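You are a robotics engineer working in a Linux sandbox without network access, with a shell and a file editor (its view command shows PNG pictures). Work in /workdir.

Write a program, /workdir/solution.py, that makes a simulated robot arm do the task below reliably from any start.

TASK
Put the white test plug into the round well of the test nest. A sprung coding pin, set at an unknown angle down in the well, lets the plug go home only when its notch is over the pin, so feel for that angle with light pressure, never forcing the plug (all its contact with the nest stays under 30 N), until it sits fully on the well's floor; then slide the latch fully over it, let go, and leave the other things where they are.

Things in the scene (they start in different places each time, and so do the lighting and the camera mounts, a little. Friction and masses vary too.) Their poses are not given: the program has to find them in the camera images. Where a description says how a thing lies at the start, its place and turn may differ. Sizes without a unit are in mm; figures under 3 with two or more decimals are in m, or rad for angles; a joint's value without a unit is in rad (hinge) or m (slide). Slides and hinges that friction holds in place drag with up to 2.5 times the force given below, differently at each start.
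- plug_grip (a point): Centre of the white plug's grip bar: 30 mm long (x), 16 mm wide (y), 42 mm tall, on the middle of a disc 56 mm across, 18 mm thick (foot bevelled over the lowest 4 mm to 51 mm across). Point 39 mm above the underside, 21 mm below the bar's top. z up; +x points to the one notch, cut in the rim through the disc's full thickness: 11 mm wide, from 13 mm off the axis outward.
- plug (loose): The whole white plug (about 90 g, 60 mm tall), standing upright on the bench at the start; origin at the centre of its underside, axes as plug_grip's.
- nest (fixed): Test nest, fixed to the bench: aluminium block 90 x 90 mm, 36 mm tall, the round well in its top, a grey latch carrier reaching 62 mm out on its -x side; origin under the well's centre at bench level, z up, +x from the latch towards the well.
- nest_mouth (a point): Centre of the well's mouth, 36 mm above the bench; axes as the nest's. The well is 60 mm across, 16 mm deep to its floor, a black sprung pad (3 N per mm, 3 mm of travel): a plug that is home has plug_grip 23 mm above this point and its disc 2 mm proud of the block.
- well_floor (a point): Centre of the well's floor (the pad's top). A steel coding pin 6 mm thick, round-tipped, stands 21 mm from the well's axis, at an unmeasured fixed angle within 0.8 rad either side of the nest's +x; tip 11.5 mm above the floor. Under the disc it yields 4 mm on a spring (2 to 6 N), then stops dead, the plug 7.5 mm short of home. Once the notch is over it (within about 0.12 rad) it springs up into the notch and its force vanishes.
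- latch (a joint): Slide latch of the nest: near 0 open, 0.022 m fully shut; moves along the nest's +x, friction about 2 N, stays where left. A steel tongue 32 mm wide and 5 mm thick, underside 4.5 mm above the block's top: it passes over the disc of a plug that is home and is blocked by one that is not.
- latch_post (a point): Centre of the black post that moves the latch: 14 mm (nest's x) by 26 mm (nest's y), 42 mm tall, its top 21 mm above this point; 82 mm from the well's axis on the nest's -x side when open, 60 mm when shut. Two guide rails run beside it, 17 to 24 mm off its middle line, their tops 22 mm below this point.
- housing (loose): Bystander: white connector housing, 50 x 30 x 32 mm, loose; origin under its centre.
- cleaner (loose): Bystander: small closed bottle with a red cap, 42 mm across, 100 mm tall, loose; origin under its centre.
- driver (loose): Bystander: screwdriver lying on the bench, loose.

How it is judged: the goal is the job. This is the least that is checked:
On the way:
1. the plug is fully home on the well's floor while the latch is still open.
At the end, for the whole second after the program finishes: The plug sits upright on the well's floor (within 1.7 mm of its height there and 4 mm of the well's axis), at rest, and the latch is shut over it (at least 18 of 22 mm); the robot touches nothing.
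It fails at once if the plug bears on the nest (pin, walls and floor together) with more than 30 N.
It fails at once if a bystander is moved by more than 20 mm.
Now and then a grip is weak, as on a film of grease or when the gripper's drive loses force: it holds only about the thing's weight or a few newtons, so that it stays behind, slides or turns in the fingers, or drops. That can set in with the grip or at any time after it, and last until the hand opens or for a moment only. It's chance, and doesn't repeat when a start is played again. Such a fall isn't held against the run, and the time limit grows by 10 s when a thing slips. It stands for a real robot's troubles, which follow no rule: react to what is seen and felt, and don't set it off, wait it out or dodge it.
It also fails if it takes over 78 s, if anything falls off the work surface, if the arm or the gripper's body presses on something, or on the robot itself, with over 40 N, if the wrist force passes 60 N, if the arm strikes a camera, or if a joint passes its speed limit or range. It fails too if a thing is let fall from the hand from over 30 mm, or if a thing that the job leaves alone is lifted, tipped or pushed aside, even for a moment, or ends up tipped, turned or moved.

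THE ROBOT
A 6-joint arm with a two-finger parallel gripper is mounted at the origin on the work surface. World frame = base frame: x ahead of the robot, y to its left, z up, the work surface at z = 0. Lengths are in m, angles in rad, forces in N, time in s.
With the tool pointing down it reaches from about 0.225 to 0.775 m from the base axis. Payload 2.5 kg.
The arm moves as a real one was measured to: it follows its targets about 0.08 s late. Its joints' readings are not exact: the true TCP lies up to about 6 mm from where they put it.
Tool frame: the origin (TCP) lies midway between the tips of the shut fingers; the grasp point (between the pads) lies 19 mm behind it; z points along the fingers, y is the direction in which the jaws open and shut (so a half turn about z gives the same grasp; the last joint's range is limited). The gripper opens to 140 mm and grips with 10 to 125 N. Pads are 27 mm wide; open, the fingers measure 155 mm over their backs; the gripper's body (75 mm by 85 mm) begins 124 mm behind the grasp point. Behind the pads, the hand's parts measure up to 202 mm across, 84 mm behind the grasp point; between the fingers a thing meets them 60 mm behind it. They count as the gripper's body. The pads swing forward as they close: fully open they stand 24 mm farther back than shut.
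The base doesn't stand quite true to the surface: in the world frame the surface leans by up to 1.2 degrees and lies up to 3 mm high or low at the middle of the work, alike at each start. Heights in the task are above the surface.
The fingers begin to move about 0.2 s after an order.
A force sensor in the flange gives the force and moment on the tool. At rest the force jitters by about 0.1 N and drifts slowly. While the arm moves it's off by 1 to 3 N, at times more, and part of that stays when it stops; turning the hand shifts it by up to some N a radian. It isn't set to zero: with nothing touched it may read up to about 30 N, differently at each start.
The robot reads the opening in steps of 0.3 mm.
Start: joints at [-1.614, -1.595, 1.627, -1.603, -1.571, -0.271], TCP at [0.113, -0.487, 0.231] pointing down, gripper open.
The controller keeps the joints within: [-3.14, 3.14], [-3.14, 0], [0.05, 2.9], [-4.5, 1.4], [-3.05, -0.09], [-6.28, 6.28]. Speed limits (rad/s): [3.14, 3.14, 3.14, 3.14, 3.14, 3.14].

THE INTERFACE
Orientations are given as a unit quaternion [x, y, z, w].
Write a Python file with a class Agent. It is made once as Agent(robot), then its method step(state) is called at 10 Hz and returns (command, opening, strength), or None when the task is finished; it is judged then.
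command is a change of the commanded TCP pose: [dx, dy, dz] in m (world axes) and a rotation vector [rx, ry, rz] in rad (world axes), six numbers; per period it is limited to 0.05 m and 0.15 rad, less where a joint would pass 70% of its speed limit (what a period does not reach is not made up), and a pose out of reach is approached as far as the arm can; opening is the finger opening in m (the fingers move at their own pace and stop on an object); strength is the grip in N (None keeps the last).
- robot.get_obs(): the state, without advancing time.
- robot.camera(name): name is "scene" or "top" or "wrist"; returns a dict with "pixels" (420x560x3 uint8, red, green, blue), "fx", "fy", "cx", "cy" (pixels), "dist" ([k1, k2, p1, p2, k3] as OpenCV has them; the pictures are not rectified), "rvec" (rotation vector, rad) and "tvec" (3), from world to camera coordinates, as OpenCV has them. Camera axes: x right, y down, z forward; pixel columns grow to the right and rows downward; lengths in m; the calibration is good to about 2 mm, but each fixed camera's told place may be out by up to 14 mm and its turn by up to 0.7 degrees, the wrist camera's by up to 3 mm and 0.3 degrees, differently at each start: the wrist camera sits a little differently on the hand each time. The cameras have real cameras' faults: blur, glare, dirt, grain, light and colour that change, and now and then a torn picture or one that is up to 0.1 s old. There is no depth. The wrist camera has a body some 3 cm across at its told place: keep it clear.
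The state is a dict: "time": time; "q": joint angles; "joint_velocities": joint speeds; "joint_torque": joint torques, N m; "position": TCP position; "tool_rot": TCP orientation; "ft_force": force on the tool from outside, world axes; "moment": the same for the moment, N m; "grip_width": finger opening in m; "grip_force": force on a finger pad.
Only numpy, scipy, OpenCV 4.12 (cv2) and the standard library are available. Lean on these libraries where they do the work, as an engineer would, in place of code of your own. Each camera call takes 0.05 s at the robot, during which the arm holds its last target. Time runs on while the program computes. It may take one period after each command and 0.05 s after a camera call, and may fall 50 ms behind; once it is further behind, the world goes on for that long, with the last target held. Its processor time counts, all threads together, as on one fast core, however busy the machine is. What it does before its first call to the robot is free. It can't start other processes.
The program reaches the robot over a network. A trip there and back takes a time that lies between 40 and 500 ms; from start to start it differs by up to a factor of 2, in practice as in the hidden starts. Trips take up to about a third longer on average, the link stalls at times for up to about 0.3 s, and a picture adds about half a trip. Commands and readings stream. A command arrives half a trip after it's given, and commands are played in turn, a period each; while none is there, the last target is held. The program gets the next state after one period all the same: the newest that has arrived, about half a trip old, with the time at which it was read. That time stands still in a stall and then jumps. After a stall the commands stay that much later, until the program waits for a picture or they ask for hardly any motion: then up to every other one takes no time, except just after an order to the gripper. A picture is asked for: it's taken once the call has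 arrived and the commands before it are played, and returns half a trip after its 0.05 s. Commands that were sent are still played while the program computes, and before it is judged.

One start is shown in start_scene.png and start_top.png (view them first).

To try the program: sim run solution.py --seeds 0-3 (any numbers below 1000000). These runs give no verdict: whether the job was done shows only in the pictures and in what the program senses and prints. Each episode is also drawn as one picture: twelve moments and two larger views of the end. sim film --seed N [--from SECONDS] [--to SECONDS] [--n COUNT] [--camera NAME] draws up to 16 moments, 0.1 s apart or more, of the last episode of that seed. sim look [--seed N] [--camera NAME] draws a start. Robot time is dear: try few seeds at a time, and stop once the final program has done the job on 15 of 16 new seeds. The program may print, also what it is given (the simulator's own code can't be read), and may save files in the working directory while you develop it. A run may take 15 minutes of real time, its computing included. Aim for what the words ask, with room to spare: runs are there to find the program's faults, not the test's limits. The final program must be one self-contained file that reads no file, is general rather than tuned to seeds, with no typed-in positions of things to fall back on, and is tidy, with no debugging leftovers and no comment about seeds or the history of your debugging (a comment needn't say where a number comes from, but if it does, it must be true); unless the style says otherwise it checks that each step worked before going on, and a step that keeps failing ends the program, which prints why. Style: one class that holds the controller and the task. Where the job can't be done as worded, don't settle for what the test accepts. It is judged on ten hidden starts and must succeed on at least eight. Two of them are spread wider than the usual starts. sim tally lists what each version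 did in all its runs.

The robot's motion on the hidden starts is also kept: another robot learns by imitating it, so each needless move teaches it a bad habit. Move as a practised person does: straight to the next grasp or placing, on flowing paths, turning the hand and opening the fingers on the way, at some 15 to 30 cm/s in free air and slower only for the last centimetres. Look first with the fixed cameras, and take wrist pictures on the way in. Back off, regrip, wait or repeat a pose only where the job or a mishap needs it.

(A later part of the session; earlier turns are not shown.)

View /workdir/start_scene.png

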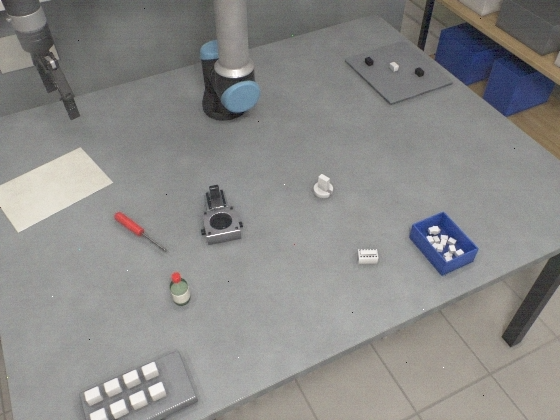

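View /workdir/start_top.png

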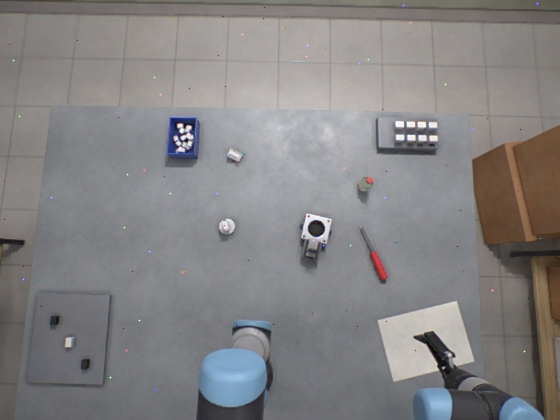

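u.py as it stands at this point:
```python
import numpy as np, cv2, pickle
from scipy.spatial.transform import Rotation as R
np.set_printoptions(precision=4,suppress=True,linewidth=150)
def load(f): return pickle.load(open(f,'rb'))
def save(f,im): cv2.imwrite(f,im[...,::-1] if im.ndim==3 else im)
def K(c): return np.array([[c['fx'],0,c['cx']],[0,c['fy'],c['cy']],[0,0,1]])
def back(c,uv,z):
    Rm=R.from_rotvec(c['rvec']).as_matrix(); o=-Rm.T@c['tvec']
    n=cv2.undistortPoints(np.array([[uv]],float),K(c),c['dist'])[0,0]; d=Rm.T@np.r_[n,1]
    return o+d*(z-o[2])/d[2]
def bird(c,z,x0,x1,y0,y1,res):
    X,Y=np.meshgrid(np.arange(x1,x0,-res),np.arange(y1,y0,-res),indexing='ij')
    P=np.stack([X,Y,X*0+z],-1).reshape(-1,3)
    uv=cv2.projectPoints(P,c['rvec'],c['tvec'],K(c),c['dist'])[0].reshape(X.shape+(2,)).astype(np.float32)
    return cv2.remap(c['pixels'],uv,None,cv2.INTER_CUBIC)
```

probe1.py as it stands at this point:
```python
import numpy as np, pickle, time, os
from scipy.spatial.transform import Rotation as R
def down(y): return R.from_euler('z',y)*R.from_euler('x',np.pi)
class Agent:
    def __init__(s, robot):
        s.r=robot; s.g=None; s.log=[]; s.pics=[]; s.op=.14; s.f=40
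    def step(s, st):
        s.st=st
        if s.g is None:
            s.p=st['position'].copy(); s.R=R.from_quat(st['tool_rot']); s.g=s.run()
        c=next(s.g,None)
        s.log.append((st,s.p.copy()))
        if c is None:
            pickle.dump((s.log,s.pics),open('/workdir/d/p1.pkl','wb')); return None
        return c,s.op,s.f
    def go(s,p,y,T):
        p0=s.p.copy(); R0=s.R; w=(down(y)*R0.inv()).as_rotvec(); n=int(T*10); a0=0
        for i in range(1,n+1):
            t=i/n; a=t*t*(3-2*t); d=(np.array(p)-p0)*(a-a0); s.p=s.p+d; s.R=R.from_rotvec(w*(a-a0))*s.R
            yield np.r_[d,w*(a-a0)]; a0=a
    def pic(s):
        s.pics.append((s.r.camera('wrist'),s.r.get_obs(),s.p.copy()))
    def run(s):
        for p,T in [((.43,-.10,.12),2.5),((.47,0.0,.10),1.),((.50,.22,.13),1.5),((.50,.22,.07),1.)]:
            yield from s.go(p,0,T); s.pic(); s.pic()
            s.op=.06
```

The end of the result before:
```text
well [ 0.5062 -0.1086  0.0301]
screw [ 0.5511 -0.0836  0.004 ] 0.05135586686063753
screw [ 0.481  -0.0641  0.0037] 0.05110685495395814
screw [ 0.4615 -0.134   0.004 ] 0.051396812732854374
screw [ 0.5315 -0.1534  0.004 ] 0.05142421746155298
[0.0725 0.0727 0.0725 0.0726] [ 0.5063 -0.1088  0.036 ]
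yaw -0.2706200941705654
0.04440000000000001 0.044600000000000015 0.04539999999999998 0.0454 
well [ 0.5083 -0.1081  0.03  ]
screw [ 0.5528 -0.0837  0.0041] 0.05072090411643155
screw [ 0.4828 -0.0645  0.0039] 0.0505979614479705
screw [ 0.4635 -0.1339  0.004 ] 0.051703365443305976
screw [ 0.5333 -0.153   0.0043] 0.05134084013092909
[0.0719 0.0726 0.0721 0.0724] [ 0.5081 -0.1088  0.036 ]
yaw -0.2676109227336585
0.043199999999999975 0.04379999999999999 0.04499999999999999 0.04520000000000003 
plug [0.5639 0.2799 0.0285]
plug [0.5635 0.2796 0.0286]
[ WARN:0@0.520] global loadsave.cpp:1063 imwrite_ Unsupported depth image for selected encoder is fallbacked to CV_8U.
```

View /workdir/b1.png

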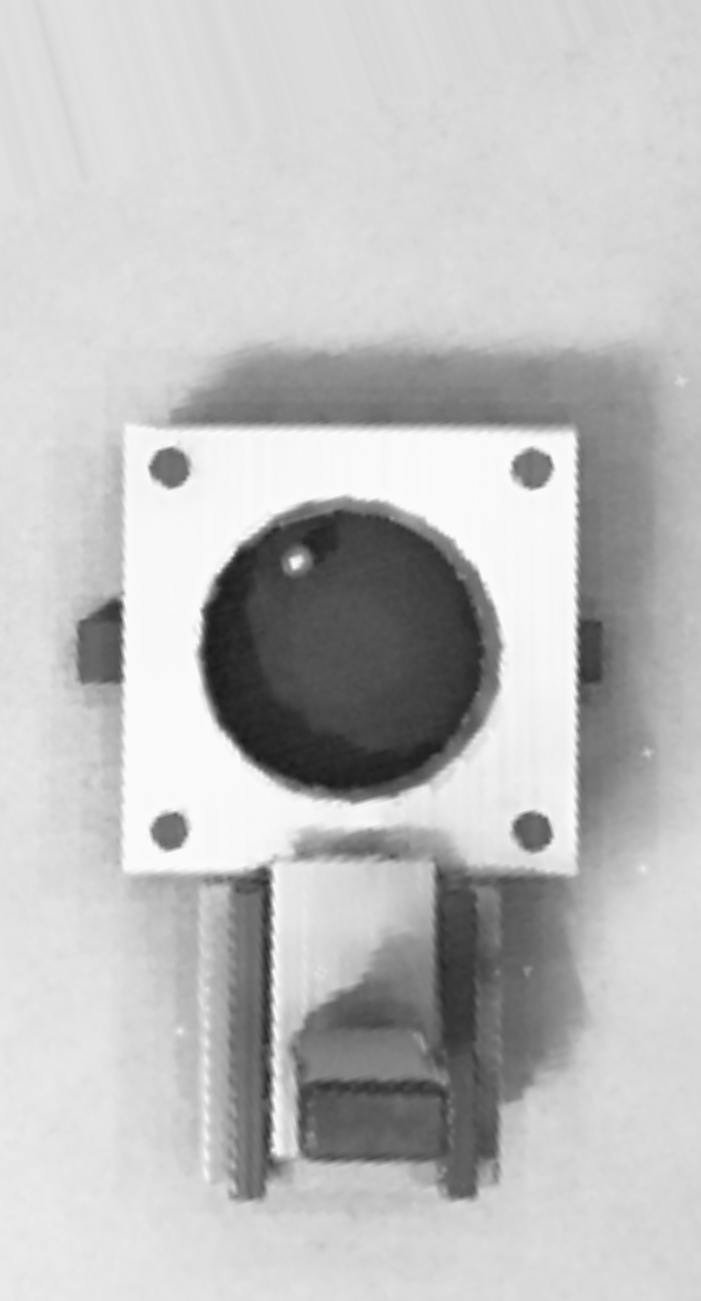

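```bash
cd /workdir; python3 - <<'E'
s=open('probe1.py').read()
s=s[:s.index('    def run')].replace('p1.pkl','p2.pkl').replace("s.log.append((st,s.p.copy()))","s.log.append((st,s.p.copy(),s.tag))").replace("s.f=40","s.f=10; s.tag=''")
s+='''    def lin(s,v,w,n,lim=99):
        for i in range(n):
            if np.linalg.norm(s.st['ft_force']-s.f0)>lim: return
            s.p=s.p+v; s.R=R.from_rotvec([0,0,w])*s.R
            yield np.r_[v,0,0,w]
    def run(s):
        P=np.array([.5637,.2797,0]); N=np.array([.5063,-.1088,0]); Z=np.array([0,0,1.]); s.op=.05; O=Z*0
        s.f0=s.st['ft_force']
        yield from s.go((.4,-.1,.17),0,1.6)
        yield from s.go(P+[-.08,0,.09],0,1.5); s.pic(); s.pic()
        yield from s.go(P+.08*Z,.52,1.); s.pic(); s.pic()
        yield from s.go(P+.030*Z,.52,.8); s.op=0; s.tag='grip'
        yield from s.lin(O,0,12); s.pic()
        yield from s.go(P+.09*Z,.52,.8); s.tag='carry'
        yield from s.go(N+[-.05,.06,.09],0,1.6); s.pic(); s.pic()
        yield from s.go(N+.075*Z,-.2,1.); s.pic()
        yield from s.lin(O,0,3); s.f0=s.st['ft_force']; s.tag='down'
        yield from s.lin(-.0004*Z,0,60,4.)
        s.tag='sweep'
        yield from s.lin(O,0,4)
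        yield from s.lin(O,.03,32)
        yield from s.lin(O,0,4); s.tag='hard'
        yield from s.lin(-.0002*Z,0,40,20)
        yield from s.lin(O,0,4); s.tag='up'
        yield from s.lin(.0005*Z,0,8)
        yield from s.go(s.p,.28,1); s.tag='floor'
        yield from s.lin(-.0004*Z,0,50,10)
        yield from s.lin(O,0,4); s.pic(); s.op=.05; s.tag='open'
        yield from s.lin(O,0,8); s.pic()
        e=np.array([np.cos(-.27),np.sin(-.27),0])
        yield from s.go(N-.082*e+.06*Z,-.27,1.2); s.pic(); s.op=0; s.tag='post'
        yield from s.lin(O,0,10); s.tag='slide'; s.f0=s.st['ft_force']
        yield from s.lin(.001*e,0,18,25)
        yield from s.lin(.0004*e,0,22,25); s.op=.05
        yield from s.lin(O,0,8); s.pic()
        yield from s.go(s.p+.05*Z,-.27,.7); s.pic()
'''
open('probe2.py','w').write(s)
E
sim run probe2.py --seeds 0; python3 -c "
from u import *
log,pics=load('d/p2.pkl')
f0=None
for st,p,t in log:
    if t=='grip' and f0 is None: f0=st['ft_force'];m0=st['moment']
    if t and t!='carry': print(t,round(st['time'],2),p*1e3,((st['position']-p)*1e3).round(1),round(R.from_quat(st['tool_rot']).as_euler('xyz')[2],2),(st['ft_force']-f0).round(1),(st['moment']-m0).round(2),round(st['grip_width'],4),round(st['grip_force'],1))
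" > o.txt; awk '{k[$1]++; if($1!="down"||k[$1]%2==0) print}' o.txt | tr -s ' ' | cut -c1-130
```

```text
seed 0: ran (39.95 s)
  peaks (forces smoothed over 0.04 s; joint_speed as a share of its limit): {'wrist_N': 26.72, 'joint_speed': 0.36}
seed 0 drawn, picture: /workdir/pics/film_26_0.png
1 run
grip 5.78 [563.7 279.7 30. ] [-0.1 -0. 7.6] 0.52 [0. 0. 0.] [0. 0. 0.] 0.05 0.0
grip 5.87 [563.7 279.7 30. ] [-0.1 -0. 2.6] 0.52 [0.9 0. 0.2] [ 0.01 -0.04 -0.02] 0.05 0.0
grip 5.97 [563.7 279.7 30. ] [-0.1 -0.1 0.1] 0.52 [ 0.4 -0.1 0.3] [-0.02 -0.02 -0.01] 0.05 0.0
grip 6.07 [563.7 279.7 30. ] [-0. -0. -0.] 0.52 [0.4 0.5 0.4] [ 0. -0.02 -0.01] 0.05 0.0
grip 6.17 [563.7 279.7 30. ] [-0. -0. -0.] 0.52 [0.4 0.5 0. ] [ 0. -0.02 -0. ] 0.032 0.0
grip 6.27 [563.7 279.7 30. ] [0.1 0. 0.1] 0.52 [0. 0.2 0.4] [-0.02 0.07 -0. ] 0.0156 14.4
grip 6.38 [563.7 279.7 30. ] [0.1 0. 0.1] 0.52 [0.4 0.8 0.3] [ 0.04 0.03 -0.01] 0.0156 14.4
grip 6.47 [563.7 279.7 30. ] [0.1 0. 0.1] 0.52 [0.1 0.7 0.7] [0.04 0.03 0. ] 0.0156 14.4
grip 6.58 [563.7 279.7 30. ] [0. 0. 0.1] 0.52 [0.1 0.6 0.4] [ 0.04 0.03 -0.01] 0.0156 14.4
grip 6.67 [563.7 279.7 30. ] [0. 0. 0.1] 0.52 [0.1 0.5 0.5] [ 0.04 0.03 -0. ] 0.0156 14.4
grip 6.76 [563.7 279.7 30. ] [ 0.1 -0. 0.1] 0.52 [0.1 0.6 0.7] [ 0.03 0.03 -0.01] 0.0156 14.4
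grip 6.86 [563.7 279.7 30. ] [ 0.1 -0. 0.1] 0.52 [-0.1 0.6 0.5] [ 0.03 0.03 -0.01] 0.0156 14.4
grip 6.97 [563.7 279.7 32.5781] [ 0.1 -0. -2.5] 0.52 [-0.1 0.6 0.5] [ 0.05 0.03 -0.01] 0.0156 14.4
grip 7.32 [563.7 279.7 39.375] [ 0.1 -0. -9.3] 0.52 [0.1 0.6 0.5] [ 0.04 0.03 -0.01] 0.0156 14.4
grip 7.41 [563.7 279.7 48.9844] [ -0.1 -0.1 -18.6] 0.52 [ 0. 0.6 -1.6] [-0.01 -0. -0.01] 0.0156 14.2
grip 7.52 [563.7 279.7 60. ] [ -0.2 -0.1 -26.2] 0.52 [ 0.7 0.7 -1.9] [ 0.01 -0.02 -0.01] 0.0156 14.2
grip 7.61 [563.7 279.7 71.0156] [ -0.2 -0.1 -30.8] 0.52 [ 0.1 0.5 -2.4] [ 0.01 -0.01 -0.01] 0.0156 14.2
grip 7.71 [563.7 279.7 80.625] [ -0.1 -0.1 -30.8] 0.52 [-0. 1.3 -2.2] [-0. -0.02 0. ] 0.0156 14.2
grip 7.8 [563.7 279.7 87.4219] [ -0.1 -0. -27.6] 0.52 [ 0.4 0.8 -1.2] [-0.01 -0.01 -0. ] 0.0156 14.2
grip 7.91 [563.7 279.7 90. ] [ 0. 0. -18.4] 0.52 [ 0.6 1.7 -0.6] [-0. -0.04 -0.01] 0.0156 14.2
down 11.75 [ 506.3 -108.8 74.2] [-0.1 0. 0.7] -0.2 [ 0.6 4.4 -1.3] [0.14 0.16 0.08] 0.0156 14.2
down 11.94 [ 506.3 -108.8 73.4] [-0.1 0. 1.1] -0.2 [ 1.3 4.8 -1.3] [0.14 0.14 0.08] 0.0156 14.2
down 12.14 [ 506.3 -108.8 72.6] [-0.1 0. 1.1] -0.2 [ 1.3 4.3 -1.4] [0.13 0.14 0.08] 0.0156 14.2
down 12.33 [ 506.3 -108.8 71.8] [-0.1 0. 1.2] -0.2 [ 1. 5. -0.7] [0.14 0.15 0.08] 0.0156 14.2
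down 12.54 [ 506.3 -108.8 71. ] [-0.1 0. 1.1] -0.2 [ 1.3 4.6 -0.9] [0.14 0.14 0.08] 0.0156 14.2
down 12.74 [ 506.3 -108.8 70.2] [-0.1 0. 1.1] -0.2 [ 1.4 4.6 -0.6] [0.15 0.13 0.08] 0.0156 14.2
down 12.95 [ 506.3 -108.8 69.4] [-0.1 0. 1.1] -0.2 [ 1.4 4. -0.7] [0.13 0.12 0.06] 0.0156 14.2
down 13.14 [ 506.3 -108.8 68.6] [-0.1 0. 1.1] -0.2 [ 1.8 4. -0.5] [0.13 0.12 0.07] 0.0156 14.2
down 13.34 [ 506.3 -108.8 67.8] [-0.1 0. 1.2] -0.2 [ 0.8 4. -0.6] [0.12 0.16 0.08] 0.0156 14.2
down 13.54 [ 506.3 -108.8 67. ] [-0.1 0. 1.2] -0.2 [ 0.4 4.6 -0.6] [0.14 0.16 0.08] 0.0156 14.2
down 13.74 [ 506.3 -108.8 66.2] [-0.1 0. 1.2] -0.2 [ 1.3 3.9 -0.8] [0.12 0.13 0.07] 0.0156 14.2
down 13.94 [ 506.3 -108.8 65.4] [-0. 0. 1.2] -0.2 [ 0.4 4.4 -0.6] [0.14 0.16 0.09] 0.0156 14.2
down 14.15 [ 506.3 -108.8 64.6] [-0.1 0. 1.1] -0.2 [ 0.7 5. -0.6] [0.14 0.15 0.08] 0.0156 14.2
down 14.34 [ 506.3 -108.8 63.8] [-0.1 0. 1.1] -0.2 [ 0.7 4.2 -0.6] [0.14 0.16 0.08] 0.0156 14.2
down 14.54 [ 506.3 -108.8 63. ] [-0.1 0. 1.1] -0.2 [ 0.9 3.9 -0.6] [0.12 0.15 0.07] 0.0156 14.2
down 14.74 [ 506.3 -108.8 62.2] [-0.1 0. 1.1] -0.2 [ 1. 4. -1.3] [0.13 0.15 0.08] 0.0156 14.2
down 14.94 [ 506.3 -108.8 61.4] [-0.1 0. 1.2] -0.2 [ 1.2 3.8 -1. ] [0.12 0.14 0.08] 0.0156 14.2
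down 15.13 [ 506.3 -108.8 60.6] [-0.1 0. 1.2] -0.2 [ 0.6 4.1 -0.6] [0.12 0.16 0.07] 0.0156 14.2
down 15.34 [ 506.3 -108.8 59.8] [-0.1 0. 1.2] -0.2 [ 0.9 3.8 -0.9] [0.12 0.14 0.08] 0.0156 14.2
down 15.54 [ 506.3 -108.8 59. ] [-0.1 0. 1.2] -0.2 [ 0.8 3.5 -0.9] [0.1 0.15 0.08] 0.0156 14.2
down 15.74 [ 506.3 -108.8 58.2] [-0.1 0. 1.2] -0.2 [ 2.1 4.2 -0.8] [0.13 0.12 0.07] 0.0156 14.2
down 15.94 [ 506.3 -108.8 57.4] [-0.1 0. 1.2] -0.2 [ 1.3 5. -1.1] [0.15 0.14 0.08] 0.0156 14.2
down 16.14 [ 506.3 -108.8 56.6] [-0.1 0. 1.2] -0.2 [ 1.2 4.7 -0.8] [0.14 0.15 0.07] 0.0156 14.2
down 16.33 [ 506.3 -108.8 55.8] [-0.1 0. 1.2] -0.2 [0.6 4.5 0.5] [0.17 0.18 0.08] 0.0156 14.3
down 16.54 [ 506.3 -108.8 55. ] [0. 0. 1.3] -0.2 [0.7 4.7 1.5] [0.24 0.3 0.08] 0.0156 14.5
down 16.74 [ 506.3 -108.8 54.2] [ 0.1 -0. 1.4] -0.2 [0.4 5. 2. ] [0.26 0.31 0.08] 0.0156 14.5
down 16.95 [ 506.3 -108.8 53.4] [ 0.1 -0. 1.4] -0.2 [0.6 4.1 2.5] [0.27 0.37 0.09] 0.0156 14.6
sweep 17.03 [ 506.3 -108.8 53.4] [ 0.1 -0. 1.1] -0.2 [0.4 4.4 3.6] [0.3 0.39 0.09] 0.0156 14.6
sweep 17.14 [ 506.3 -108.8 53.4] [ 0.1 -0. 0.6] -0.2 [0.4 5. 4. ] [0.33 0.43 0.09] 0.0156 14.7
sweep 17.24 [ 506.3 -108.8 53.4] [ 0.1 -0.1 0.3] -0.2 [0.2 4.6 4. ] [0.33 0.45 0.09] 0.0156 14.7
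sweep 17.35 [ 506.3 -108.8 53.4] [ 0.1 -0. 0.2] -0.2 [0.2 4.5 3.8] [0.34 0.48 0.09] 0.0156 14.7
sweep 17.44 [ 506.3 -108.8 53.4] [ 0.1 -0. 0.2] -0.2 [0.1 4.4 3.9] [0.34 0.48 0.09] 0.0156 14.7
sweep 17.54 [ 506.3 -108.8 53.4] [ 0.1 -0. 0.2] -0.2 [0.2 4.3 4.2] [0.33 0.48 0.08] 0.0156 14.7
sweep 17.64 [ 506.3 -108.8 53.4] [ 0.1 -0. 0.2] -0.2 [0.5 4.1 3.4] [0.17 0.45 0.08] 0.0156 14.7
sweep 17.75 [ 506.3 -108.8 53.4] [ 0.2 -0.3 0.3] -0.17 [0.3 3.5 3.8] [-0.23 0.13 0.06] 0.0156 14.7
sweep 17.84 [ 506.3 -108.8 53.4] [ 0.3 -0.3 0.4] -0.14 [1.4 3.6 3.8] [-0.28 -0.06 0.05] 0.0156 14.7
sweep 17.93 [ 506.3 -108.8 53.4] [ 0.3 -0.3 0.4] -0.12 [1.6 3. 4.5] [-0.27 -0.09 0.03] 0.0156 14.7
sweep 18.04 [ 506.3 -108.8 53.4] [ 0.3 -0.3 0.4] -0.08 [1.9 2.7 4.3] [-0.28 -0.1 0.03] 0.0156 14.7
sweep 18.14 [ 506.3 -108.8 53.4] [ 0.3 -0.3 0.4] -0.05 [0.7 2.5 3.8] [-0.23 -0.09 0.03] 0.0156 14.7
sweep 18.24 [ 506.3 -108.8 53.4] [ 0.3 -0.1 0.3] -0.02 [-0.4 3.2 2.3] [ 0.34 -0.03 0.08] 0.0156 14.6
sweep 18.34 [ 506.3 -108.8 53.4] [ 0.3 -0. 0.3] 0.01 [1. 3. 3.3] [ 0.35 -0.09 0.06] 0.0156 14.6
sweep 18.44 [ 506.3 -108.8 53.4] [0.2 0.2 0.2] 0.04 [0.5 5.6 3.1] [ 1.03 -0.04 0.09] 0.0156 14.4
sweep 18.54 [ 506.3 -108.8 53.4] [0.1 0.3 0.1] 0.07 [ 0.5 5.2 -0.3] [0.83 0.03 0.07] 0.0156 14.1
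sweep 18.64 [ 506.3 -108.8 53.4] [-0.1 0.2 -0.1] 0.1 [-0.1 3.7 -1.1] [0.19 0.08 0.05] 0.0156 14.2
sweep 18.74 [ 506.3 -108.8 53.4] [-0.1 0. -0.1] 0.13 [-0.1 2.3 -0.7] [0.03 0.1 0.03] 0.0156 14.2
sweep 18.85 [ 506.3 -108.8 53.4] [-0.1 0. -0.1] 0.16 [ 0.5 2.3 -1.1] [0.02 0.06 0.03] 0.0156 14.2
sweep 18.94 [ 506.3 -108.8 53.4] [-0.1 0. -0.1] 0.19 [ 1.1 2. -1. ] [0.02 0.05 0.03] 0.0156 14.2
sweep 19.04 [ 506.3 -108.8 53.4] [-0.1 0. -0.1] 0.22 [ 0.5 1.4 -0.9] [0. 0.04 0.02] 0.0156 14.2
sweep 19.15 [ 506.3 -108.8 53.4] [-0.1 0. -0.1] 0.25 [ 0.4 1.5 -0.9] [0.02 0.05 0.02] 0.0156 14.2
sweep 19.23 [ 506.3 -108.8 53.4] [-0.1 0. -0.1] 0.27 [-0.3 2.5 -0.5] [0.03 0.05 0.01] 0.0156 14.2
sweep 19.34 [ 506.3 -108.8 53.4] [-0.1 0. -0.1] 0.31 [-0.4 1.1 -2. ] [-0.01 0.07 0.02] 0.0156 14.2
sweep 19.45 [ 506.3 -108.8 53.4] [-0.1 0. -0.1] 0.34 [ 0.2 1.8 -0.7] [-0.01 0.01 0.01] 0.0156 14.2
sweep 19.54 [ 506.3 -108.8 53.4] [-0.1 -0.2 -0. ] 0.37 [ 1.2 -0.5 -0.8] [-0.69 -0.11 -0.04] 0.0156 14.2
sweep 19.65 [ 506.3 -108.8 53.4] [ 0. -0.5 0. ] 0.4 [ 1.1 -2. -0.8] [-1.42 -0.31 -0.07] 0.0156 14.1
sweep 19.73 [ 506.3 -108.8 53.4] [ 0.1 -0.7 0.1] 0.42 [ 1.5 -4.3 -1.3] [-2.03 -0.53 -0.11] 0.0156 14.0
sweep 19.84 [ 506.3 -108.8 53.4] [ 0.2 -1. 0.2] 0.46 [ 2. -6.3 -2.5] [-2.61 -0.8 -0.13] 0.0156 13.7
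sweep 19.94 [ 506.3 -108.8 53.4] [ 0.4 -1.2 0.4] 0.49 [ 2.7 -7. 0. ] [-2.83 -1.08 -0.15] 0.0156 13.9
sweep 20.04 [ 506.3 -108.8 53.4] [ 0.6 -1.4 0.6] 0.52 [ 3. -7.9 0.7] [-3.24 -1.22 -0.21] 0.0156 14.2
sweep 20.15 [ 506.3 -108.8 53.4] [ 0.6 -1.6 0.6] 0.55 [ 3. -9.4 1.1] [-3.48 -1. -0.35] 0.0156 15.7
sweep 20.24 [ 506.3 -108.8 53.4] [ 0.5 -1.6 0.6] 0.58 [ 1.8 -9.9 0.4] [-3.64 -0.85 -0.47] 0.0156 17.7
sweep 20.34 [ 506.3 -108.8 53.4] [ 0.5 -1.7 0.6] 0.61 [ 2. -10.7 1.1] [-3.77 -0.71 -0.62] 0.0156 20.4
sweep 20.45 [ 506.3 -108.8 53.4] [ 0.4 -1.5 0.6] 0.64 [-0.5 -4. 0.7] [-1.73 -0.1 -0.08] 0.0156 14.1
sweep 20.53 [ 506.3 -108.8 53.4] [ 0.3 -0.8 0.4] 0.66 [ 1.6 -5.2 1.9] [-1.66 -0.44 -0.11] 0.0156 14.1
sweep 20.63 [ 506.3 -108.8 53.4] [ 0.4 -0.8 0.4] 0.69 [ 1.7 -4.9 1.4] [-1.45 -0.49 -0.1 ] 0.0156 14.2
sweep 20.75 [ 506.3 -108.8 53.4] [ 0.4 -0.7 0.5] 0.73 [ 1. -3.8 3.1] [-1.13 -0.58 -0.08] 0.0156 14.3
sweep 20.84 [ 506.3 -108.8 53.4] [ 0.4 -0.5 0.4] 0.75 [ 1.2 -3.2 3.6] [-0.67 -0.43 -0.05] 0.0156 14.4
sweep 20.94 [ 506.3 -108.8 53.4] [ 0.3 -0.2 0.3] 0.76 [ 0. -1.2 3.1] [ 0.01 -0.16 -0.03] 0.0156 14.6
hard 21.04 [ 506.3 -108.8 53.2] [ 0.3 -0.1 0.5] 0.76 [ 0. -0.7 3.6] [ 0.1 -0.12 -0.02] 0.0156 14.6
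hard 21.15 [ 506.3 -108.8 53. ] [ 0.3 -0.1 0.7] 0.76 [ 0.2 -0.5 3.4] [ 0.11 -0.11 -0.01] 0.0156 14.6
hard 21.24 [ 506.3 -108.8 52.8] [ 0.3 -0.1 0.9] 0.76 [ 0.1 -0.7 3.6] [ 0.12 -0.1 -0.02] 0.0156 14.6
hard 21.35 [ 506.3 -108.8 52.6] [ 0.3 -0.1 0.9] 0.76 [-0.1 -0.6 3.9] [ 0.12 -0.09 -0.02] 0.0156 14.6
hard 21.44 [ 506.3 -108.8 52.4] [ 0.3 -0.1 1. ] 0.76 [-0. -0. 4.2] [ 0.15 -0.09 -0.02] 0.0156 14.7
hard 21.54 [ 506.3 -108.8 52.2] [ 0.3 -0.1 0.9] 0.76 [-0.1 -0.1 4.1] [ 0.16 -0.07 -0.01] 0.0156 14.7
hard 21.64 [ 506.3 -108.8 52. ] [ 0.3 -0.1 0.9] 0.76 [0.1 0.1 3.8] [ 0.16 -0.06 -0.02] 0.0156 14.7
hard 21.75 [ 506.3 -108.8 51.8] [ 0.3 -0.1 1. ] 0.76 [0.2 0.6 4.1] [ 0.19 -0.05 -0.02] 0.0156 14.7
hard 21.85 [ 506.3 -108.8 51.6] [ 0.3 -0.1 1. ] 0.76 [0.5 0.1 4.8] [ 0.19 -0.03 -0.02] 0.0156 14.7
hard 21.94 [ 506.3 -108.8 51.4] [ 0.3 -0.1 1. ] 0.76 [-0.1 0.3 6.2] [ 0.25 0.06 -0.01] 0.0156 14.9
hard 22.05 [ 506.3 -108.8 51.2] [ 0.4 -0.1 1.1] 0.76 [-0.8 0.4 7.8] [ 0.33 0.2 -0. ] 0.0156 15.1
hard 22.15 [ 506.3 -108.8 51. ] [ 0.4 -0.1 1.2] 0.76 [-1.3 0.6 8.9] [0.4 0.32 0.01] 0.0156 15.2
hard 22.15 [ 506.3 -108.8 50.8] [ 0.4 -0.1 1.4] 0.76 [-1.3 0.6 8.9] [0.4 0.32 0.01] 0.0156 15.2
hard 22.15 [ 506.3 -108.8 50.6] [ 0.4 -0.1 1.6] 0.76 [-1.3 0.6 8.9] [0.4 0.32 0.01] 0.0156 15.2
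hard 22.43 [ 506.3 -108.8 50.4] [ 0.5 -0.2 1.6] 0.76 [-1.7 1.2 11.8] [0.54 0.57 0.01] 0.0156 15.5
hard 22.54 [ 506.3 -108.8 50.2] [ 0.6 -0.2 1.6] 0.76 [-2.4 1. 14.4] [0.67 0.79 0.02] 0.0156 15.8
hard 22.64 [ 506.3 -108.8 50. ] [ 0.6 -0.2 1.7] 0.76 [-3.2 1.1 15.9] [0.74 0.93 0.03] 0.0156 16.0
hard 22.74 [ 506.3 -108.8 49.8] [ 1. -0.4 1.8] 0.76 [ 0.3 -0.4 15. ] [ 0.25 -0.23 -0.02] 0.0156 15.7
hard 22.84 [ 506.3 -108.8 49.6] [ 1.2 -0.5 2. ] 0.76 [ 1.1 0. 16.1] [ 0.19 -0.48 -0.03] 0.0156 15.7
hard 22.94 [ 506.3 -108.8 49.4] [ 1.2 -0.6 2.1] 0.76 [-0.1 -0.2 17.9] [ 0.1 -0.17 -0.02] 0.0156 15.9
hard 23.04 [ 506.3 -108.8 49.4] [ 1.2 -0.7 2. ] 0.76 [-0.9 -1.2 19.4] [-0.04 0.14 -0.03] 0.0156 16.1
hard 23.14 [ 506.3 -108.8 49.4] [ 1.2 -0.7 1.8] 0.76 [-1.4 -1.4 20. ] [-0.13 0.39 -0.03] 0.0156 16.2
hard 23.25 [ 506.3 -108.8 49.4] [ 1.1 -0.8 1.7] 0.76 [-3.4 -1.6 22.1] [-0.19 0.87 -0.02] 0.0156 16.4
hard 23.34 [ 506.3 -108.8 49.4] [ 1.1 -0.8 1.7] 0.76 [-3.5 -1.4 22.4] [-0.11 0.89 -0.01] 0.0156 16.5
up 23.44 [ 506.3 -108.8 49.9] [ 1.1 -0.8 1.2] 0.76 [-3.7 -1.1 22.3] [-0.11 0.89 -0.02] 0.0156 16.5
up 23.55 [ 506.3 -108.8 50.4] [ 1.1 -0.8 0.7] 0.76 [-3.6 -1.3 22.6] [-0.11 0.89 -0.01] 0.0156 16.5
up 23.64 [ 506.3 -108.8 50.9] [ 1.1 -0.8 0.2] 0.76 [-3.5 -1.5 22.4] [-0.12 0.86 -0.01] 0.0156 16.5
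up 23.74 [ 506.3 -108.8 51.4] [ 1.1 -0.8 -0.2] 0.76 [-1.3 -2. 16.7] [-0.36 0.21 -0.04] 0.0156 15.9
up 23.81 [ 506.3 -108.8 51.9] [ 1. -0.7 -0.5] 0.76 [-0.2 -2.2 13.9] [-0.46 -0.13 -0.05] 0.0156 15.5
up 23.95 [ 506.3 -108.8 52.4] [ 0.9 -0.6 -0.6] 0.76 [ 2.2 -2.6 7.9] [-0.63 -0.75 -0.06] 0.0156 14.9
up 24.05 [ 506.3 -108.8 52.9] [ 0.6 -0.4 -1. ] 0.76 [ 1.3 -1.2 5. ] [-0.18 -0.4 -0.03] 0.0156 14.8
up 24.06 [ 506.3 -108.8 53.4] [ 0.6 -0.4 -1.5] 0.76 [ 1.1 -1.4 4.8] [-0.16 -0.39 -0.04] 0.0156 14.8
up 24.06 [ 506.3 -108.8 53.4] [ 0.6 -0.4 -1.5] 0.76 [ 1.1 -1.4 4.8] [-0.16 -0.39 -0.04] 0.0156 14.8
up 24.35 [ 506.3 -108.8 53.4] [ 0.4 -0.2 -0.6] 0.76 [ 1.9 -1.5 3.8] [-0.1 -0.4 -0.03] 0.0156 14.7
up 24.43 [ 506.3 -108.8 53.4] [ 0.4 -0.2 -0.5] 0.76 [ 1.9 -1.8 3.9] [-0.12 -0.43 -0.03] 0.0156 14.7
up 24.54 [ 506.3 -108.8 53.4] [ 0.4 -0.2 -0.1] 0.76 [ 1.1 -1. 3.5] [-0.07 -0.36 -0.03] 0.0156 14.6
up 24.64 [ 506.3 -108.8 53.4] [ 0.4 -0.2 0.3] 0.76 [ 0.8 -0.4 3.4] [ 0.03 -0.34 -0.02] 0.0156 14.6
up 24.74 [ 506.3 -108.8 53.4] [ 0.3 -0. 0.3] 0.74 [-0.6 -0.3 3.2] [ 0.32 -0.18 -0. ] 0.0156 14.7
up 24.84 [ 506.3 -108.8 53.4] [0.2 0. 0.3] 0.7 [1.2 0. 2.9] [ 0.28 -0.08 -0. ] 0.0156 14.7
up 24.94 [ 506.3 -108.8 53.4] [0.2 0.1 0.3] 0.65 [0.4 1.3 2.8] [ 0.44 -0.04 0.01] 0.0156 14.7
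up 25.05 [ 506.3 -108.8 53.4] [0.2 0.1 0.2] 0.58 [-0.1 1.4 3.1] [0.48 0.02 0.02] 0.0156 14.7
up 25.15 [ 506.3 -108.8 53.4] [ 0.2 -0. 0.2] 0.51 [0.3 0.7 0.5] [ 0.18 -0.16 -0. ] 0.0156 14.4
floor 25.24 [ 506.3 -108.8 53. ] [0.1 0. 0.5] 0.44 [ 0.7 -0.6 1.4] [ 0.11 -0. 0.01] 0.0156 14.4
floor 25.34 [ 506.3 -108.8 52.6] [0.1 0. 0.9] 0.38 [-0.6 1.5 0.3] [0.14 0.01 0.01] 0.0156 14.4
floor 25.43 [ 506.3 -108.8 52.2] [-0.1 0. 1.2] 0.33 [-0. 1.9 -1. ] [0.01 0.04 0.01] 0.0156 14.2
floor 25.55 [ 506.3 -108.8 51.8] [-0. 0. 1.5] 0.29 [ 0. 1. -0.9] [0.01 0.06 0.02] 0.0156 14.2
floor 25.65 [ 506.3 -108.8 51.4] [-0. 0. 1.8] 0.28 [ 0.5 1.6 -0.9] [0.01 0.04 0.02] 0.0156 14.2
floor 25.74 [ 506.3 -108.8 51. ] [-0.1 0. 1.9] 0.28 [ 0.4 1.9 -0.2] [0.02 0.05 0.01] 0.0156 14.2
floor 25.83 [ 506.3 -108.8 50.6] [-0.1 0. 1.9] 0.28 [ 0.4 1.5 -0.2] [0.02 0.05 0.01] 0.0156 14.2
floor 25.94 [ 506.3 -108.8 50.2] [-0.1 -0. 1.9] 0.28 [ 0.4 1.5 -0.5] [0.02 0.05 0.02] 0.0156 14.2
floor 26.05 [ 506.3 -108.8 49.8] [-0.1 0. 1.9] 0.28 [0.3 1.7 0.2] [0.02 0.04 0.01] 0.0156 14.2
floor 26.14 [ 506.3 -108.8 49.4] [-0.1 0. 1.9] 0.28 [ 0.6 1.3 -0.6] [0.01 0.04 0.01] 0.0156 14.2
floor 26.24 [ 506.3 -108.8 49. ] [-0.1 0. 1.9] 0.28 [-0.1 1.3 -0.5] [-0. 0.05 0.02] 0.0156 14.2
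floor 26.35 [ 506.3 -108.8 48.6] [-0.1 0. 1.8] 0.28 [ 0.2 1.2 -1. ] [-0. 0.05 0.02] 0.0156 14.2
floor 26.44 [ 506.3 -108.8 48.2] [-0.1 0. 1.9] 0.28 [-0. 1. -0.7] [-0. 0.06 0.02] 0.0156 14.2
floor 26.55 [ 506.3 -108.8 47.8] [-0.1 0. 1.8] 0.28 [-0.1 1.2 -1.1] [-0. 0.06 0.02] 0.0156 14.2
floor 26.65 [ 506.3 -108.8 47.4] [-0.1 0. 1.9] 0.28 [-0.2 1.2 -1.1] [-0.01 0.06 0.03] 0.0156 14.2
floor 26.73 [ 506.3 -108.8 47. ] [-0.1 0. 1.9] 0.28 [-0.1 1. -1.2] [-0.02 0.06 0.02] 0.0156 14.2
floor 26.84 [ 506.3 -108.8 46.6] [-0.1 0. 1.9] 0.28 [-0.2 0.9 -0.8] [-0.02 0.05 0.02] 0.0156 14.2
floor 26.92 [ 506.3 -108.8 46.2] [-0.1 0. 2. ] 0.28 [-0. 1.1 -1.1] [-0.02 0.06 0.02] 0.0156 14.2
floor 26.92 [ 506.3 -108.8 45.8] [-0.1 0. 2.4] 0.28 [-0. 1.1 -1.1] [-0.02 0.06 0.02] 0.0156 14.2
floor 27.14 [ 506.3 -108.8 45.4] [-0.1 0. 1.9] 0.28 [ 0.4 1.3 -1.3] [0. 0.04 0.02] 0.0156 14.2
floor 27.25 [ 506.3 -108.8 45. ] [-0.1 0. 1.8] 0.28 [ 0.7 1.6 -1.3] [0.02 0.04 0.02] 0.0156 14.2
floor 27.35 [ 506.3 -108.8 44.6] [-0.1 0. 1.9] 0.28 [ 0.7 1.6 -1.5] [0.01 0.04 0.02] 0.0156 14.2
floor 27.44 [ 506.3 -108.8 44.2] [-0.1 0. 1.9] 0.28 [ 0.6 1.9 -0.6] [0.02 0.03 0.01] 0.0156 14.2
floor 27.54 [ 506.3 -108.8 43.8] [-0.1 0. 1.9] 0.28 [0.5 2.1 0.5] [0.09 0.14 0.02] 0.0156 14.4
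floor 27.64 [ 506.3 -108.8 43.4] [-0. 0. 2.] 0.28 [-0.3 2.3 1.2] [0.14 0.25 0.01] 0.0156 14.5
floor 27.75 [ 506.3 -108.8 43. ] [0. 0. 2.] 0.28 [-0.6 2.1 2.3] [0.2 0.37 0.02] 0.0156 14.6
floor 27.85 [ 506.3 -108.8 42.6] [ 0. -0. 2.] 0.28 [-1.4 2.4 3.3] [0.26 0.48 0.01] 0.0156 14.7
floor 27.95 [ 506.3 -108.8 42.2] [0. 0. 2.1] 0.28 [-1.3 2.2 4.4] [0.32 0.57 0.02] 0.0156 14.8
floor 28.03 [ 506.3 -108.8 41.8] [ 0.1 -0. 2.2] 0.28 [-1.4 2.7 5.5] [0.37 0.64 0.02] 0.0156 14.9
floor 28.14 [ 506.3 -108.8 41.4] [ 0.1 -0. 2.2] 0.28 [-1.3 3.2 5.9] [0.44 0.72 0.01] 0.0156 15.0
floor 28.24 [ 506.3 -108.8 41. ] [ 0.1 -0. 2.3] 0.28 [-1.9 2.8 6.6] [0.49 0.84 0.02] 0.0156 15.1
floor 28.33 [ 506.3 -108.8 40.6] [ 0.1 -0. 2.4] 0.28 [-1.6 3.1 8. ] [0.55 0.93 0.01] 0.0156 15.2
floor 28.42 [ 506.3 -108.8 40.6] [ 0.3 -0.1 2.2] 0.28 [-1.9 3.1 11.3] [0.55 0.99 0.01] 0.0156 15.3
floor 28.42 [ 506.3 -108.8 40.6] [ 0.3 -0.1 2.2] 0.28 [-1.9 3.1 11.3] [0.55 0.99 0.01] 0.0156 15.3
floor 28.42 [ 506.3 -108.8 40.6] [ 0.3 -0.1 2.2] 0.28 [-1.9 3.1 11.3] [0.55 0.99 0.01] 0.0156 15.3
floor 28.74 [ 506.3 -108.8 40.6] [ 0.9 -0.2 1.6] 0.28 [-3. 5.2 23.4] [1.37 1.58 0.01] 0.0156 16.2
open 28.84 [ 506.3 -108.8 40.6] [ 1. -0.2 1.5] 0.28 [-4. 6.2 26.4] [1.6 1.98 0.02] 0.0156 16.8
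open 29.16 [ 506.3 -108.8 40.6] [ 1. -0.2 1.6] 0.28 [-3.8 5.7 26.3] [1.58 1.97 0.02] 0.0156 16.8
open 29.26 [ 506.3 -108.8 40.6] [ 1. -0.2 1.6] 0.28 [-4.2 6.1 26.1] [1.58 1.97 0.02] 0.0156 16.8
open 29.36 [ 506.3 -108.8 40.6] [ 1. -0.2 1.6] 0.28 [-4. 5.8 26.1] [1.58 1.97 0.01] 0.0156 16.8
open 29.46 [ 506.3 -108.8 40.6] [ 0.1 -0. 0.4] 0.28 [ 0.2 2. -0.2] [0.01 0.05 0.01] 0.0336 0.0
open 29.57 [ 506.3 -108.8 40.6] [0. 0. 0.1] 0.28 [0.2 1.6 0.2] [0.02 0.05 0.02] 0.05 0.0
open 29.65 [ 506.3 -108.8 40.6] [-0. 0. 0.] 0.28 [ 0.4 1.8 -0.2] [0.01 0.05 0.01] 0.05 0.0
open 29.77 [ 506.3 -108.8 40.6] [-0. -0. 0.] 0.28 [ 0.5 1.8 -0.2] [0.01 0.04 0.02] 0.05 0.0
open 29.86 [ 504.745 -108.3696 40.9817] [ 1.6 -0.5 -0.4] 0.28 [0.6 1.9 0.1] [0.01 0.04 0.02] 0.05 0.0
open 30.15 [ 500.446 -107.1799 42.037 ] [ 5.9 -1.7 -1.4] 0.28 [0.2 1.6 0.1] [0.01 0.04 0.01] 0.05 0.0
open 30.15 [ 493.9517 -105.3825 43.6313] [12.4 -3.5 -3. ] 0.28 [0.2 1.6 0.1] [0.01 0.04 0.01] 0.05 0.0
open 30.4 [ 485.8109 -103.1295 45.6296] [19.1 -5.3 -4.7] 0.27 [ 0.9 1.9 -0.2] [0.02 0.05 0.01] 0.05 0.0
open 30.49 [ 476.5726 -100.5727 47.8975] [26.7 -7.4 -6.6] 0.26 [1.2 2.6 0.1] [ 0.02 -0.01 0.02] 0.05 0.0
open 30.59 [466.7854 -97.864 50.3 ] [31.9 -8.9 -7.9] 0.23 [ 1.6 2.1 -0.2] [0.03 0.02 0.02] 0.05 0.0
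open 30.68 [456.9982 -95.1553 52.7025] [35.4 -9.8 -8.7] 0.18 [0.2 1.9 0.6] [0.02 0.03 0.03] 0.05 0.0
open 30.79 [447.7598 -92.5985 54.9704] [35.7 -9.9 -8.7] 0.12 [0.2 3.8 0.7] [0.04 0.06 0.04] 0.05 0.0
open 30.9 [439.6191 -90.3455 56.9688] [33.7 -9.3 -8.2] 0.05 [ 1.1 2.9 -0.1] [0.07 0.07 0.04] 0.05 0.0
open 30.98 [433.1248 -88.5482 58.563 ] [32. -8.9 -7.8] -0.01 [1.2 3.2 0.9] [0.07 0.08 0.05] 0.05 0.0
open 31.1 [428.8258 -87.3584 59.6183] [25.1 -7. -6.1] -0.08 [1.2 3.3 0.8] [0.1 0.12 0.06] 0.05 0.0
open 31.19 [427.2708 -86.928 60. ] [18.6 -5.2 -4.5] -0.14 [1. 4.1 0.1] [0.11 0.13 0.07] 0.05 0.0
post 31.3 [427.2708 -86.928 60. ] [10.3 -2.9 -2.5] -0.2 [ 1.5 5.3 -0.4] [0.12 0.14 0.08] 0.05 0.0
post 31.69 [427.2708 -86.928 60. ] [ 0. -0. 0.1] -0.27 [1.6 4.6 0. ] [0.15 0.14 0.09] 0.05 0.0
post 31.79 [427.2708 -86.928 60. ] [0. 0. 0.] -0.27 [1.5 4.4 0.2] [0.14 0.14 0.08] 0.05 0.0
post 31.82 [427.2708 -86.928 60. ] [ 0. -0. 0.] -0.27 [1.7 4.3 0.4] [0.14 0.14 0.08] 0.05 0.0
post 31.82 [427.2708 -86.928 60. ] [ 0. -0. 0.] -0.27 [1.7 4.3 0.4] [0.14 0.14 0.08] 0.05 0.0
post 32.1 [427.2708 -86.928 60. ] [0.4 1.1 0.2] -0.27 [ 2.7 14.8 6.4] [ 3.66 -0.2 0.07] 0.0256 11.0
post 32.2 [427.2708 -86.928 60. ] [0.4 1.2 0.1] -0.27 [ 2.7 14.6 6.6] [ 3.61 -0.2 0.06] 0.0256 10.9
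post 32.29 [427.2708 -86.928 60. ] [0.4 1.2 0.1] -0.27 [ 2.6 14.6 6.5] [ 3.61 -0.2 0.06] 0.0256 10.9
post 32.4 [427.2708 -86.928 60. ] [0.4 1.2 0.1] -0.27 [ 2.5 14.8 6.4] [ 3.6 -0.2 0.06] 0.0256 10.9
post 32.49 [427.2708 -86.928 60. ] [0.4 1.2 0.1] -0.27 [ 2.6 14.6 6.4] [ 3.6 -0.2 0.06] 0.0256 10.9
slide 32.58 [428.2346 -87.1948 60. ] [-0.6 1.4 0.2] -0.27 [ 2.7 14.8 6.5] [ 3.6 -0.2 0.07] 0.0256 10.9
slide 32.69 [429.1983 -87.4615 60. ] [-1.5 1.7 0.1] -0.27 [ 2.2 14.4 6.5] [ 3.6 -0.2 0.07] 0.0256 10.9
slide 32.78 [430.1621 -87.7282 60. ] [-2.5 2. 0.1] -0.27 [ 2.4 14.4 6.6] [ 3.6 -0.2 0.06] 0.0256 10.9
slide 32.88 [431.1259 -87.9949 60. ] [-3.1 2.2 0.1] -0.27 [-0.3 15.5 9. ] [3.95 0.65 0.08] 0.0256 11.2
slide 32.99 [432.0896 -88.2617 60. ] [-3.1 2.2 0.1] -0.27 [-0.5 15.5 8.9] [3.93 0.65 0.07] 0.0256 11.2
slide 33.09 [433.0534 -88.5284 60. ] [-3.1 2.2 0.1] -0.27 [-0.2 16.1 8.7] [3.89 0.65 0.08] 0.0256 11.1
slide 33.19 [434.0172 -88.7951 60. ] [-3.1 2.1 0.1] -0.27 [ 0.3 15.7 8.6] [3.84 0.66 0.07] 0.0256 11.1
slide 33.29 [434.981 -89.0619 60. ] [-3.1 2.2 0.1] -0.27 [-0.2 15.9 7.9] [3.8 0.68 0.08] 0.0256 11.1
slide 33.39 [435.9447 -89.3286 60. ] [-3.2 2.1 0. ] -0.27 [-0.7 16. 8.1] [3.77 0.69 0.07] 0.0256 11.0
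slide 33.5 [436.9085 -89.5953 60. ] [-3.1 2.1 0.1] -0.27 [-0.7 15.8 7.3] [3.72 0.72 0.08] 0.0256 11.0
slide 33.58 [437.8723 -89.8621 60. ] [-3.3 2.1 0. ] -0.27 [-1.1 15.1 6.7] [3.66 0.74 0.07] 0.0256 11.0
slide 33.69 [438.836 -90.1288 60. ] [-3.2 2.1 0. ] -0.27 [-0.8 15.2 6.5] [3.62 0.74 0.07] 0.0256 11.0
slide 33.8 [439.7998 -90.3955 60. ] [-3.2 2.1 -0. ] -0.27 [-0.3 14.7 6.7] [3.58 0.75 0.07] 0.0256 11.0
slide 33.89 [440.7636 -90.6623 60. ] [-3.2 2.1 0. ] -0.27 [-1. 13.9 7.3] [3.53 0.78 0.07] 0.0256 10.9
slide 33.99 [441.7273 -90.929 60. ] [-3.3 2.1 -0. ] -0.27 [-0.9 13.7 5.9] [3.47 0.79 0.07] 0.0256 10.9
slide 34.09 [442.6911 -91.1957 60. ] [-3.3 2.1 -0. ] -0.27 [-0.8 14.4 6.2] [3.46 0.79 0.06] 0.0256 10.9
slide 34.19 [443.6549 -91.4625 60. ] [-3.3 2.1 -0. ] -0.27 [-1.1 14. 5.5] [3.4 0.81 0.06] 0.0256 10.9
slide 34.29 [444.6187 -91.7292 60. ] [-3.3 2. -0. ] -0.27 [-1. 14.1 5.5] [3.36 0.81 0.07] 0.0256 10.8
slide 34.39 [445.0042 -91.8359 60. ] [-2.8 1.9 -0.1] -0.27 [-0.9 13.5 4.8] [3.31 0.82 0.07] 0.0256 10.8
slide 34.5 [445.3897 -91.9426 60. ] [-2.1 1.7 -0.1] -0.27 [-0.9 13.6 5.7] [3.27 0.84 0.06] 0.0256 10.8
slide 34.58 [445.7752 -92.0493 60. ] [-1.7 1.6 -0.1] -0.27 [-1.1 13.4 5.1] [3.25 0.84 0.06] 0.0256 10.8
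slide 34.7 [446.1607 -92.156 60. ] [-1.4 1.5 -0.1] -0.27 [-1.2 14.1 5.6] [3.24 0.84 0.07] 0.0256 10.8
slide 34.79 [446.5462 -92.2627 60. ] [-1.4 1.5 -0.1] -0.27 [-1. 14. 5.2] [3.2 0.84 0.06] 0.0256 10.8
slide 34.9 [446.9317 -92.3693 60. ] [-1.4 1.5 -0.1] -0.27 [-1.5 13.5 4.8] [3.18 0.85 0.06] 0.0256 10.8
slide 35.0 [447.3172 -92.476 60. ] [-1.4 1.5 -0.1] -0.27 [-1. 13.6 4.1] [3.16 0.85 0.06] 0.0256 10.8
slide 35.08 [447.7027 -92.5827 60. ] [-1.5 1.5 -0.1] -0.27 [-0.8 13.1 4.1] [3.14 0.86 0.06] 0.0256 10.8
slide 35.19 [448.0882 -92.6894 60. ] [-1.7 1.6 -0.2] -0.27 [-6.4 15.2 9.3] [3.71 2.6 0.07] 0.0256 11.3
slide 35.29 [448.4737 -92.7961 60. ] [-2. 1.6 -0.2] -0.27 [-10.7 16.2 12.9] [4.07 3.85 0.05] 0.0256 11.6
slide 35.39 [448.8593 -92.9028 60. ] [-2.2 1.7 -0.2] -0.27 [-12.3 16.4 13.6] [4.24 4.52 0.09] 0.0256 11.7
slide 35.49 [449.2448 -93.0095 60. ] [-2.4 1.8 -0.3] -0.27 [-13.2 16.2 13.1] [4.27 4.83 0.1 ] 0.0256 11.6
slide 35.6 [449.6303 -93.1162 60. ] [-2.6 1.8 -0.4] -0.27 [-14.2 16.2 12.5] [4.26 5.05 0.1 ] 0.0256 11.6
slide 35.7 [450.0158 -93.2229 60. ] [-2.7 1.8 -0.5] -0.27 [-14.7 16.3 11.7] [4.27 5.21 0.1 ] 0.0256 11.6
slide 35.78 [450.4013 -93.3296 60. ] [-2.8 1.9 -0.6] -0.27 [-15. 16.1 11. ] [4.25 5.33 0.1 ] 0.0256 11.5
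slide 35.89 [450.7868 -93.4363 60. ] [-2.9 1.9 -0.7] -0.27 [-15.8 16.3 10.5] [4.24 5.48 0.1 ] 0.0256 11.5
slide 36.0 [451.1723 -93.543 60. ] [-3. 1.9 -0.8] -0.27 [-16. 16.2 10.4] [4.23 5.59 0.1 ] 0.0256 11.4
slide 36.09 [451.5578 -93.6497 60. ] [-3.1 2. -0.8] -0.27 [-16. 16.5 9.5] [4.21 5.67 0.1 ] 0.0256 11.4
slide 36.2 [451.9433 -93.7563 60. ] [-3.2 2. -0.9] -0.27 [-16. 16.2 8.7] [4.19 5.74 0.1 ] 0.0256 11.3
slide 36.29 [452.3288 -93.863 60. ] [-3.3 2. -1. ] -0.27 [-16.2 16.6 7.3] [4.18 5.81 0.1 ] 0.0256 11.3
slide 36.4 [452.7143 -93.9697 60. ] [-3.3 2. -1. ] -0.27 [-16.5 16.5 6.5] [4.15 5.89 0.09] 0.0256 11.2
slide 36.5 [453.0998 -94.0764 60. ] [-3.4 2. -1.1] -0.27 [-16.8 16.6 6. ] [4.13 5.94 0.09] 0.0256 11.2
slide 36.6 [453.0998 -94.0764 60. ] [-3. 1.9 -1.1] -0.27 [-16.9 16.7 5.7] [4.11 5.98 0.09] 0.0256 11.2
slide 36.69 [453.0998 -94.0764 60. ] [-2.7 1.9 -1.1] -0.27 [-17.2 16.8 4.8] [4.09 6.02 0.09] 0.0256 11.1
slide 36.79 [453.0998 -94.0764 60. ] [-2.4 1.8 -1.2] -0.27 [-17.3 16.4 4.5] [4.06 6.04 0.09] 0.0256 11.1
slide 36.9 [453.0998 -94.0764 60. ] [-2.3 1.7 -1.2] -0.27 [-17.1 16.2 5. ] [4.07 6.06 0.08] 0.0256 11.1
slide 36.99 [453.0998 -94.0764 60. ] [-1.1 0.9 -0.7] -0.27 [2.5 4.5 0.1] [0.14 0.06 0.09] 0.0314 0.0
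slide 37.1 [453.0998 -94.0764 60. ] [ 0. -0. 0.] -0.27 [ 1.6 4.4 -0.3] [0.14 0.16 0.09] 0.0498 0.0
slide 37.2 [453.0998 -94.0764 60. ] [-0. -0. 0.] -0.27 [ 1.4 4.3 -0.4] [0.13 0.15 0.09] 0.05 0.0
slide 37.29 [453.0998 -94.0764 60. ] [ 0. -0. 0.] -0.27 [ 1.3 4.5 -0.2] [0.13 0.15 0.09] 0.05 0.0
slide 37.39 [453.0998 -94.0764 62.7697] [ 0. -0. -2.8] -0.27 [ 1.2 4.2 -0.6] [0.14 0.16 0.08] 0.05 0.0
slide 37.77 [453.0998 -94.0764 69.9125] [-0. -0. -9.9] -0.27 [ 1.1 4.3 -0.4] [0.14 0.15 0.09] 0.05 0.0
slide 37.87 [453.0998 -94.0764 79.6793] [ -0.1 0. -19.2] -0.27 [ 0.9 4.1 -0.5] [0.13 0.16 0.09] 0.05 0.0
slide 37.97 [453.0998 -94.0764 90.3207] [ -0.2 0.1 -26.6] -0.27 [ 1.6 4.8 -1.5] [0.14 0.15 0.09] 0.05 0.0
slide 38.07 [453.0998 -94.0764 100.0875] [ -0.1 -0. -29.6] -0.27 [ 1.1 5.3 -1.1] [0.15 0.16 0.09] 0.05 0.0
slide 38.17 [453.0998 -94.0764 107.2303] [ -0. 0. -27.5] -0.27 [0.9 4.8 0.7] [0.15 0.15 0.09] 0.05 0.0
slide 38.27 [453.0998 -94.0764 110. ] [ 0. -0. -19.9] -0.27 [ 1.9 5.5 -1.2] [0.15 0.12 0.08] 0.05 0.0
slide 38.38 [453.0998 -94.0764 110. ] [ 0.1 -0.1 -9.6] -0.27 [1.3 3.3 0.5] [0.13 0.14 0.09] 0.05 0.0
```

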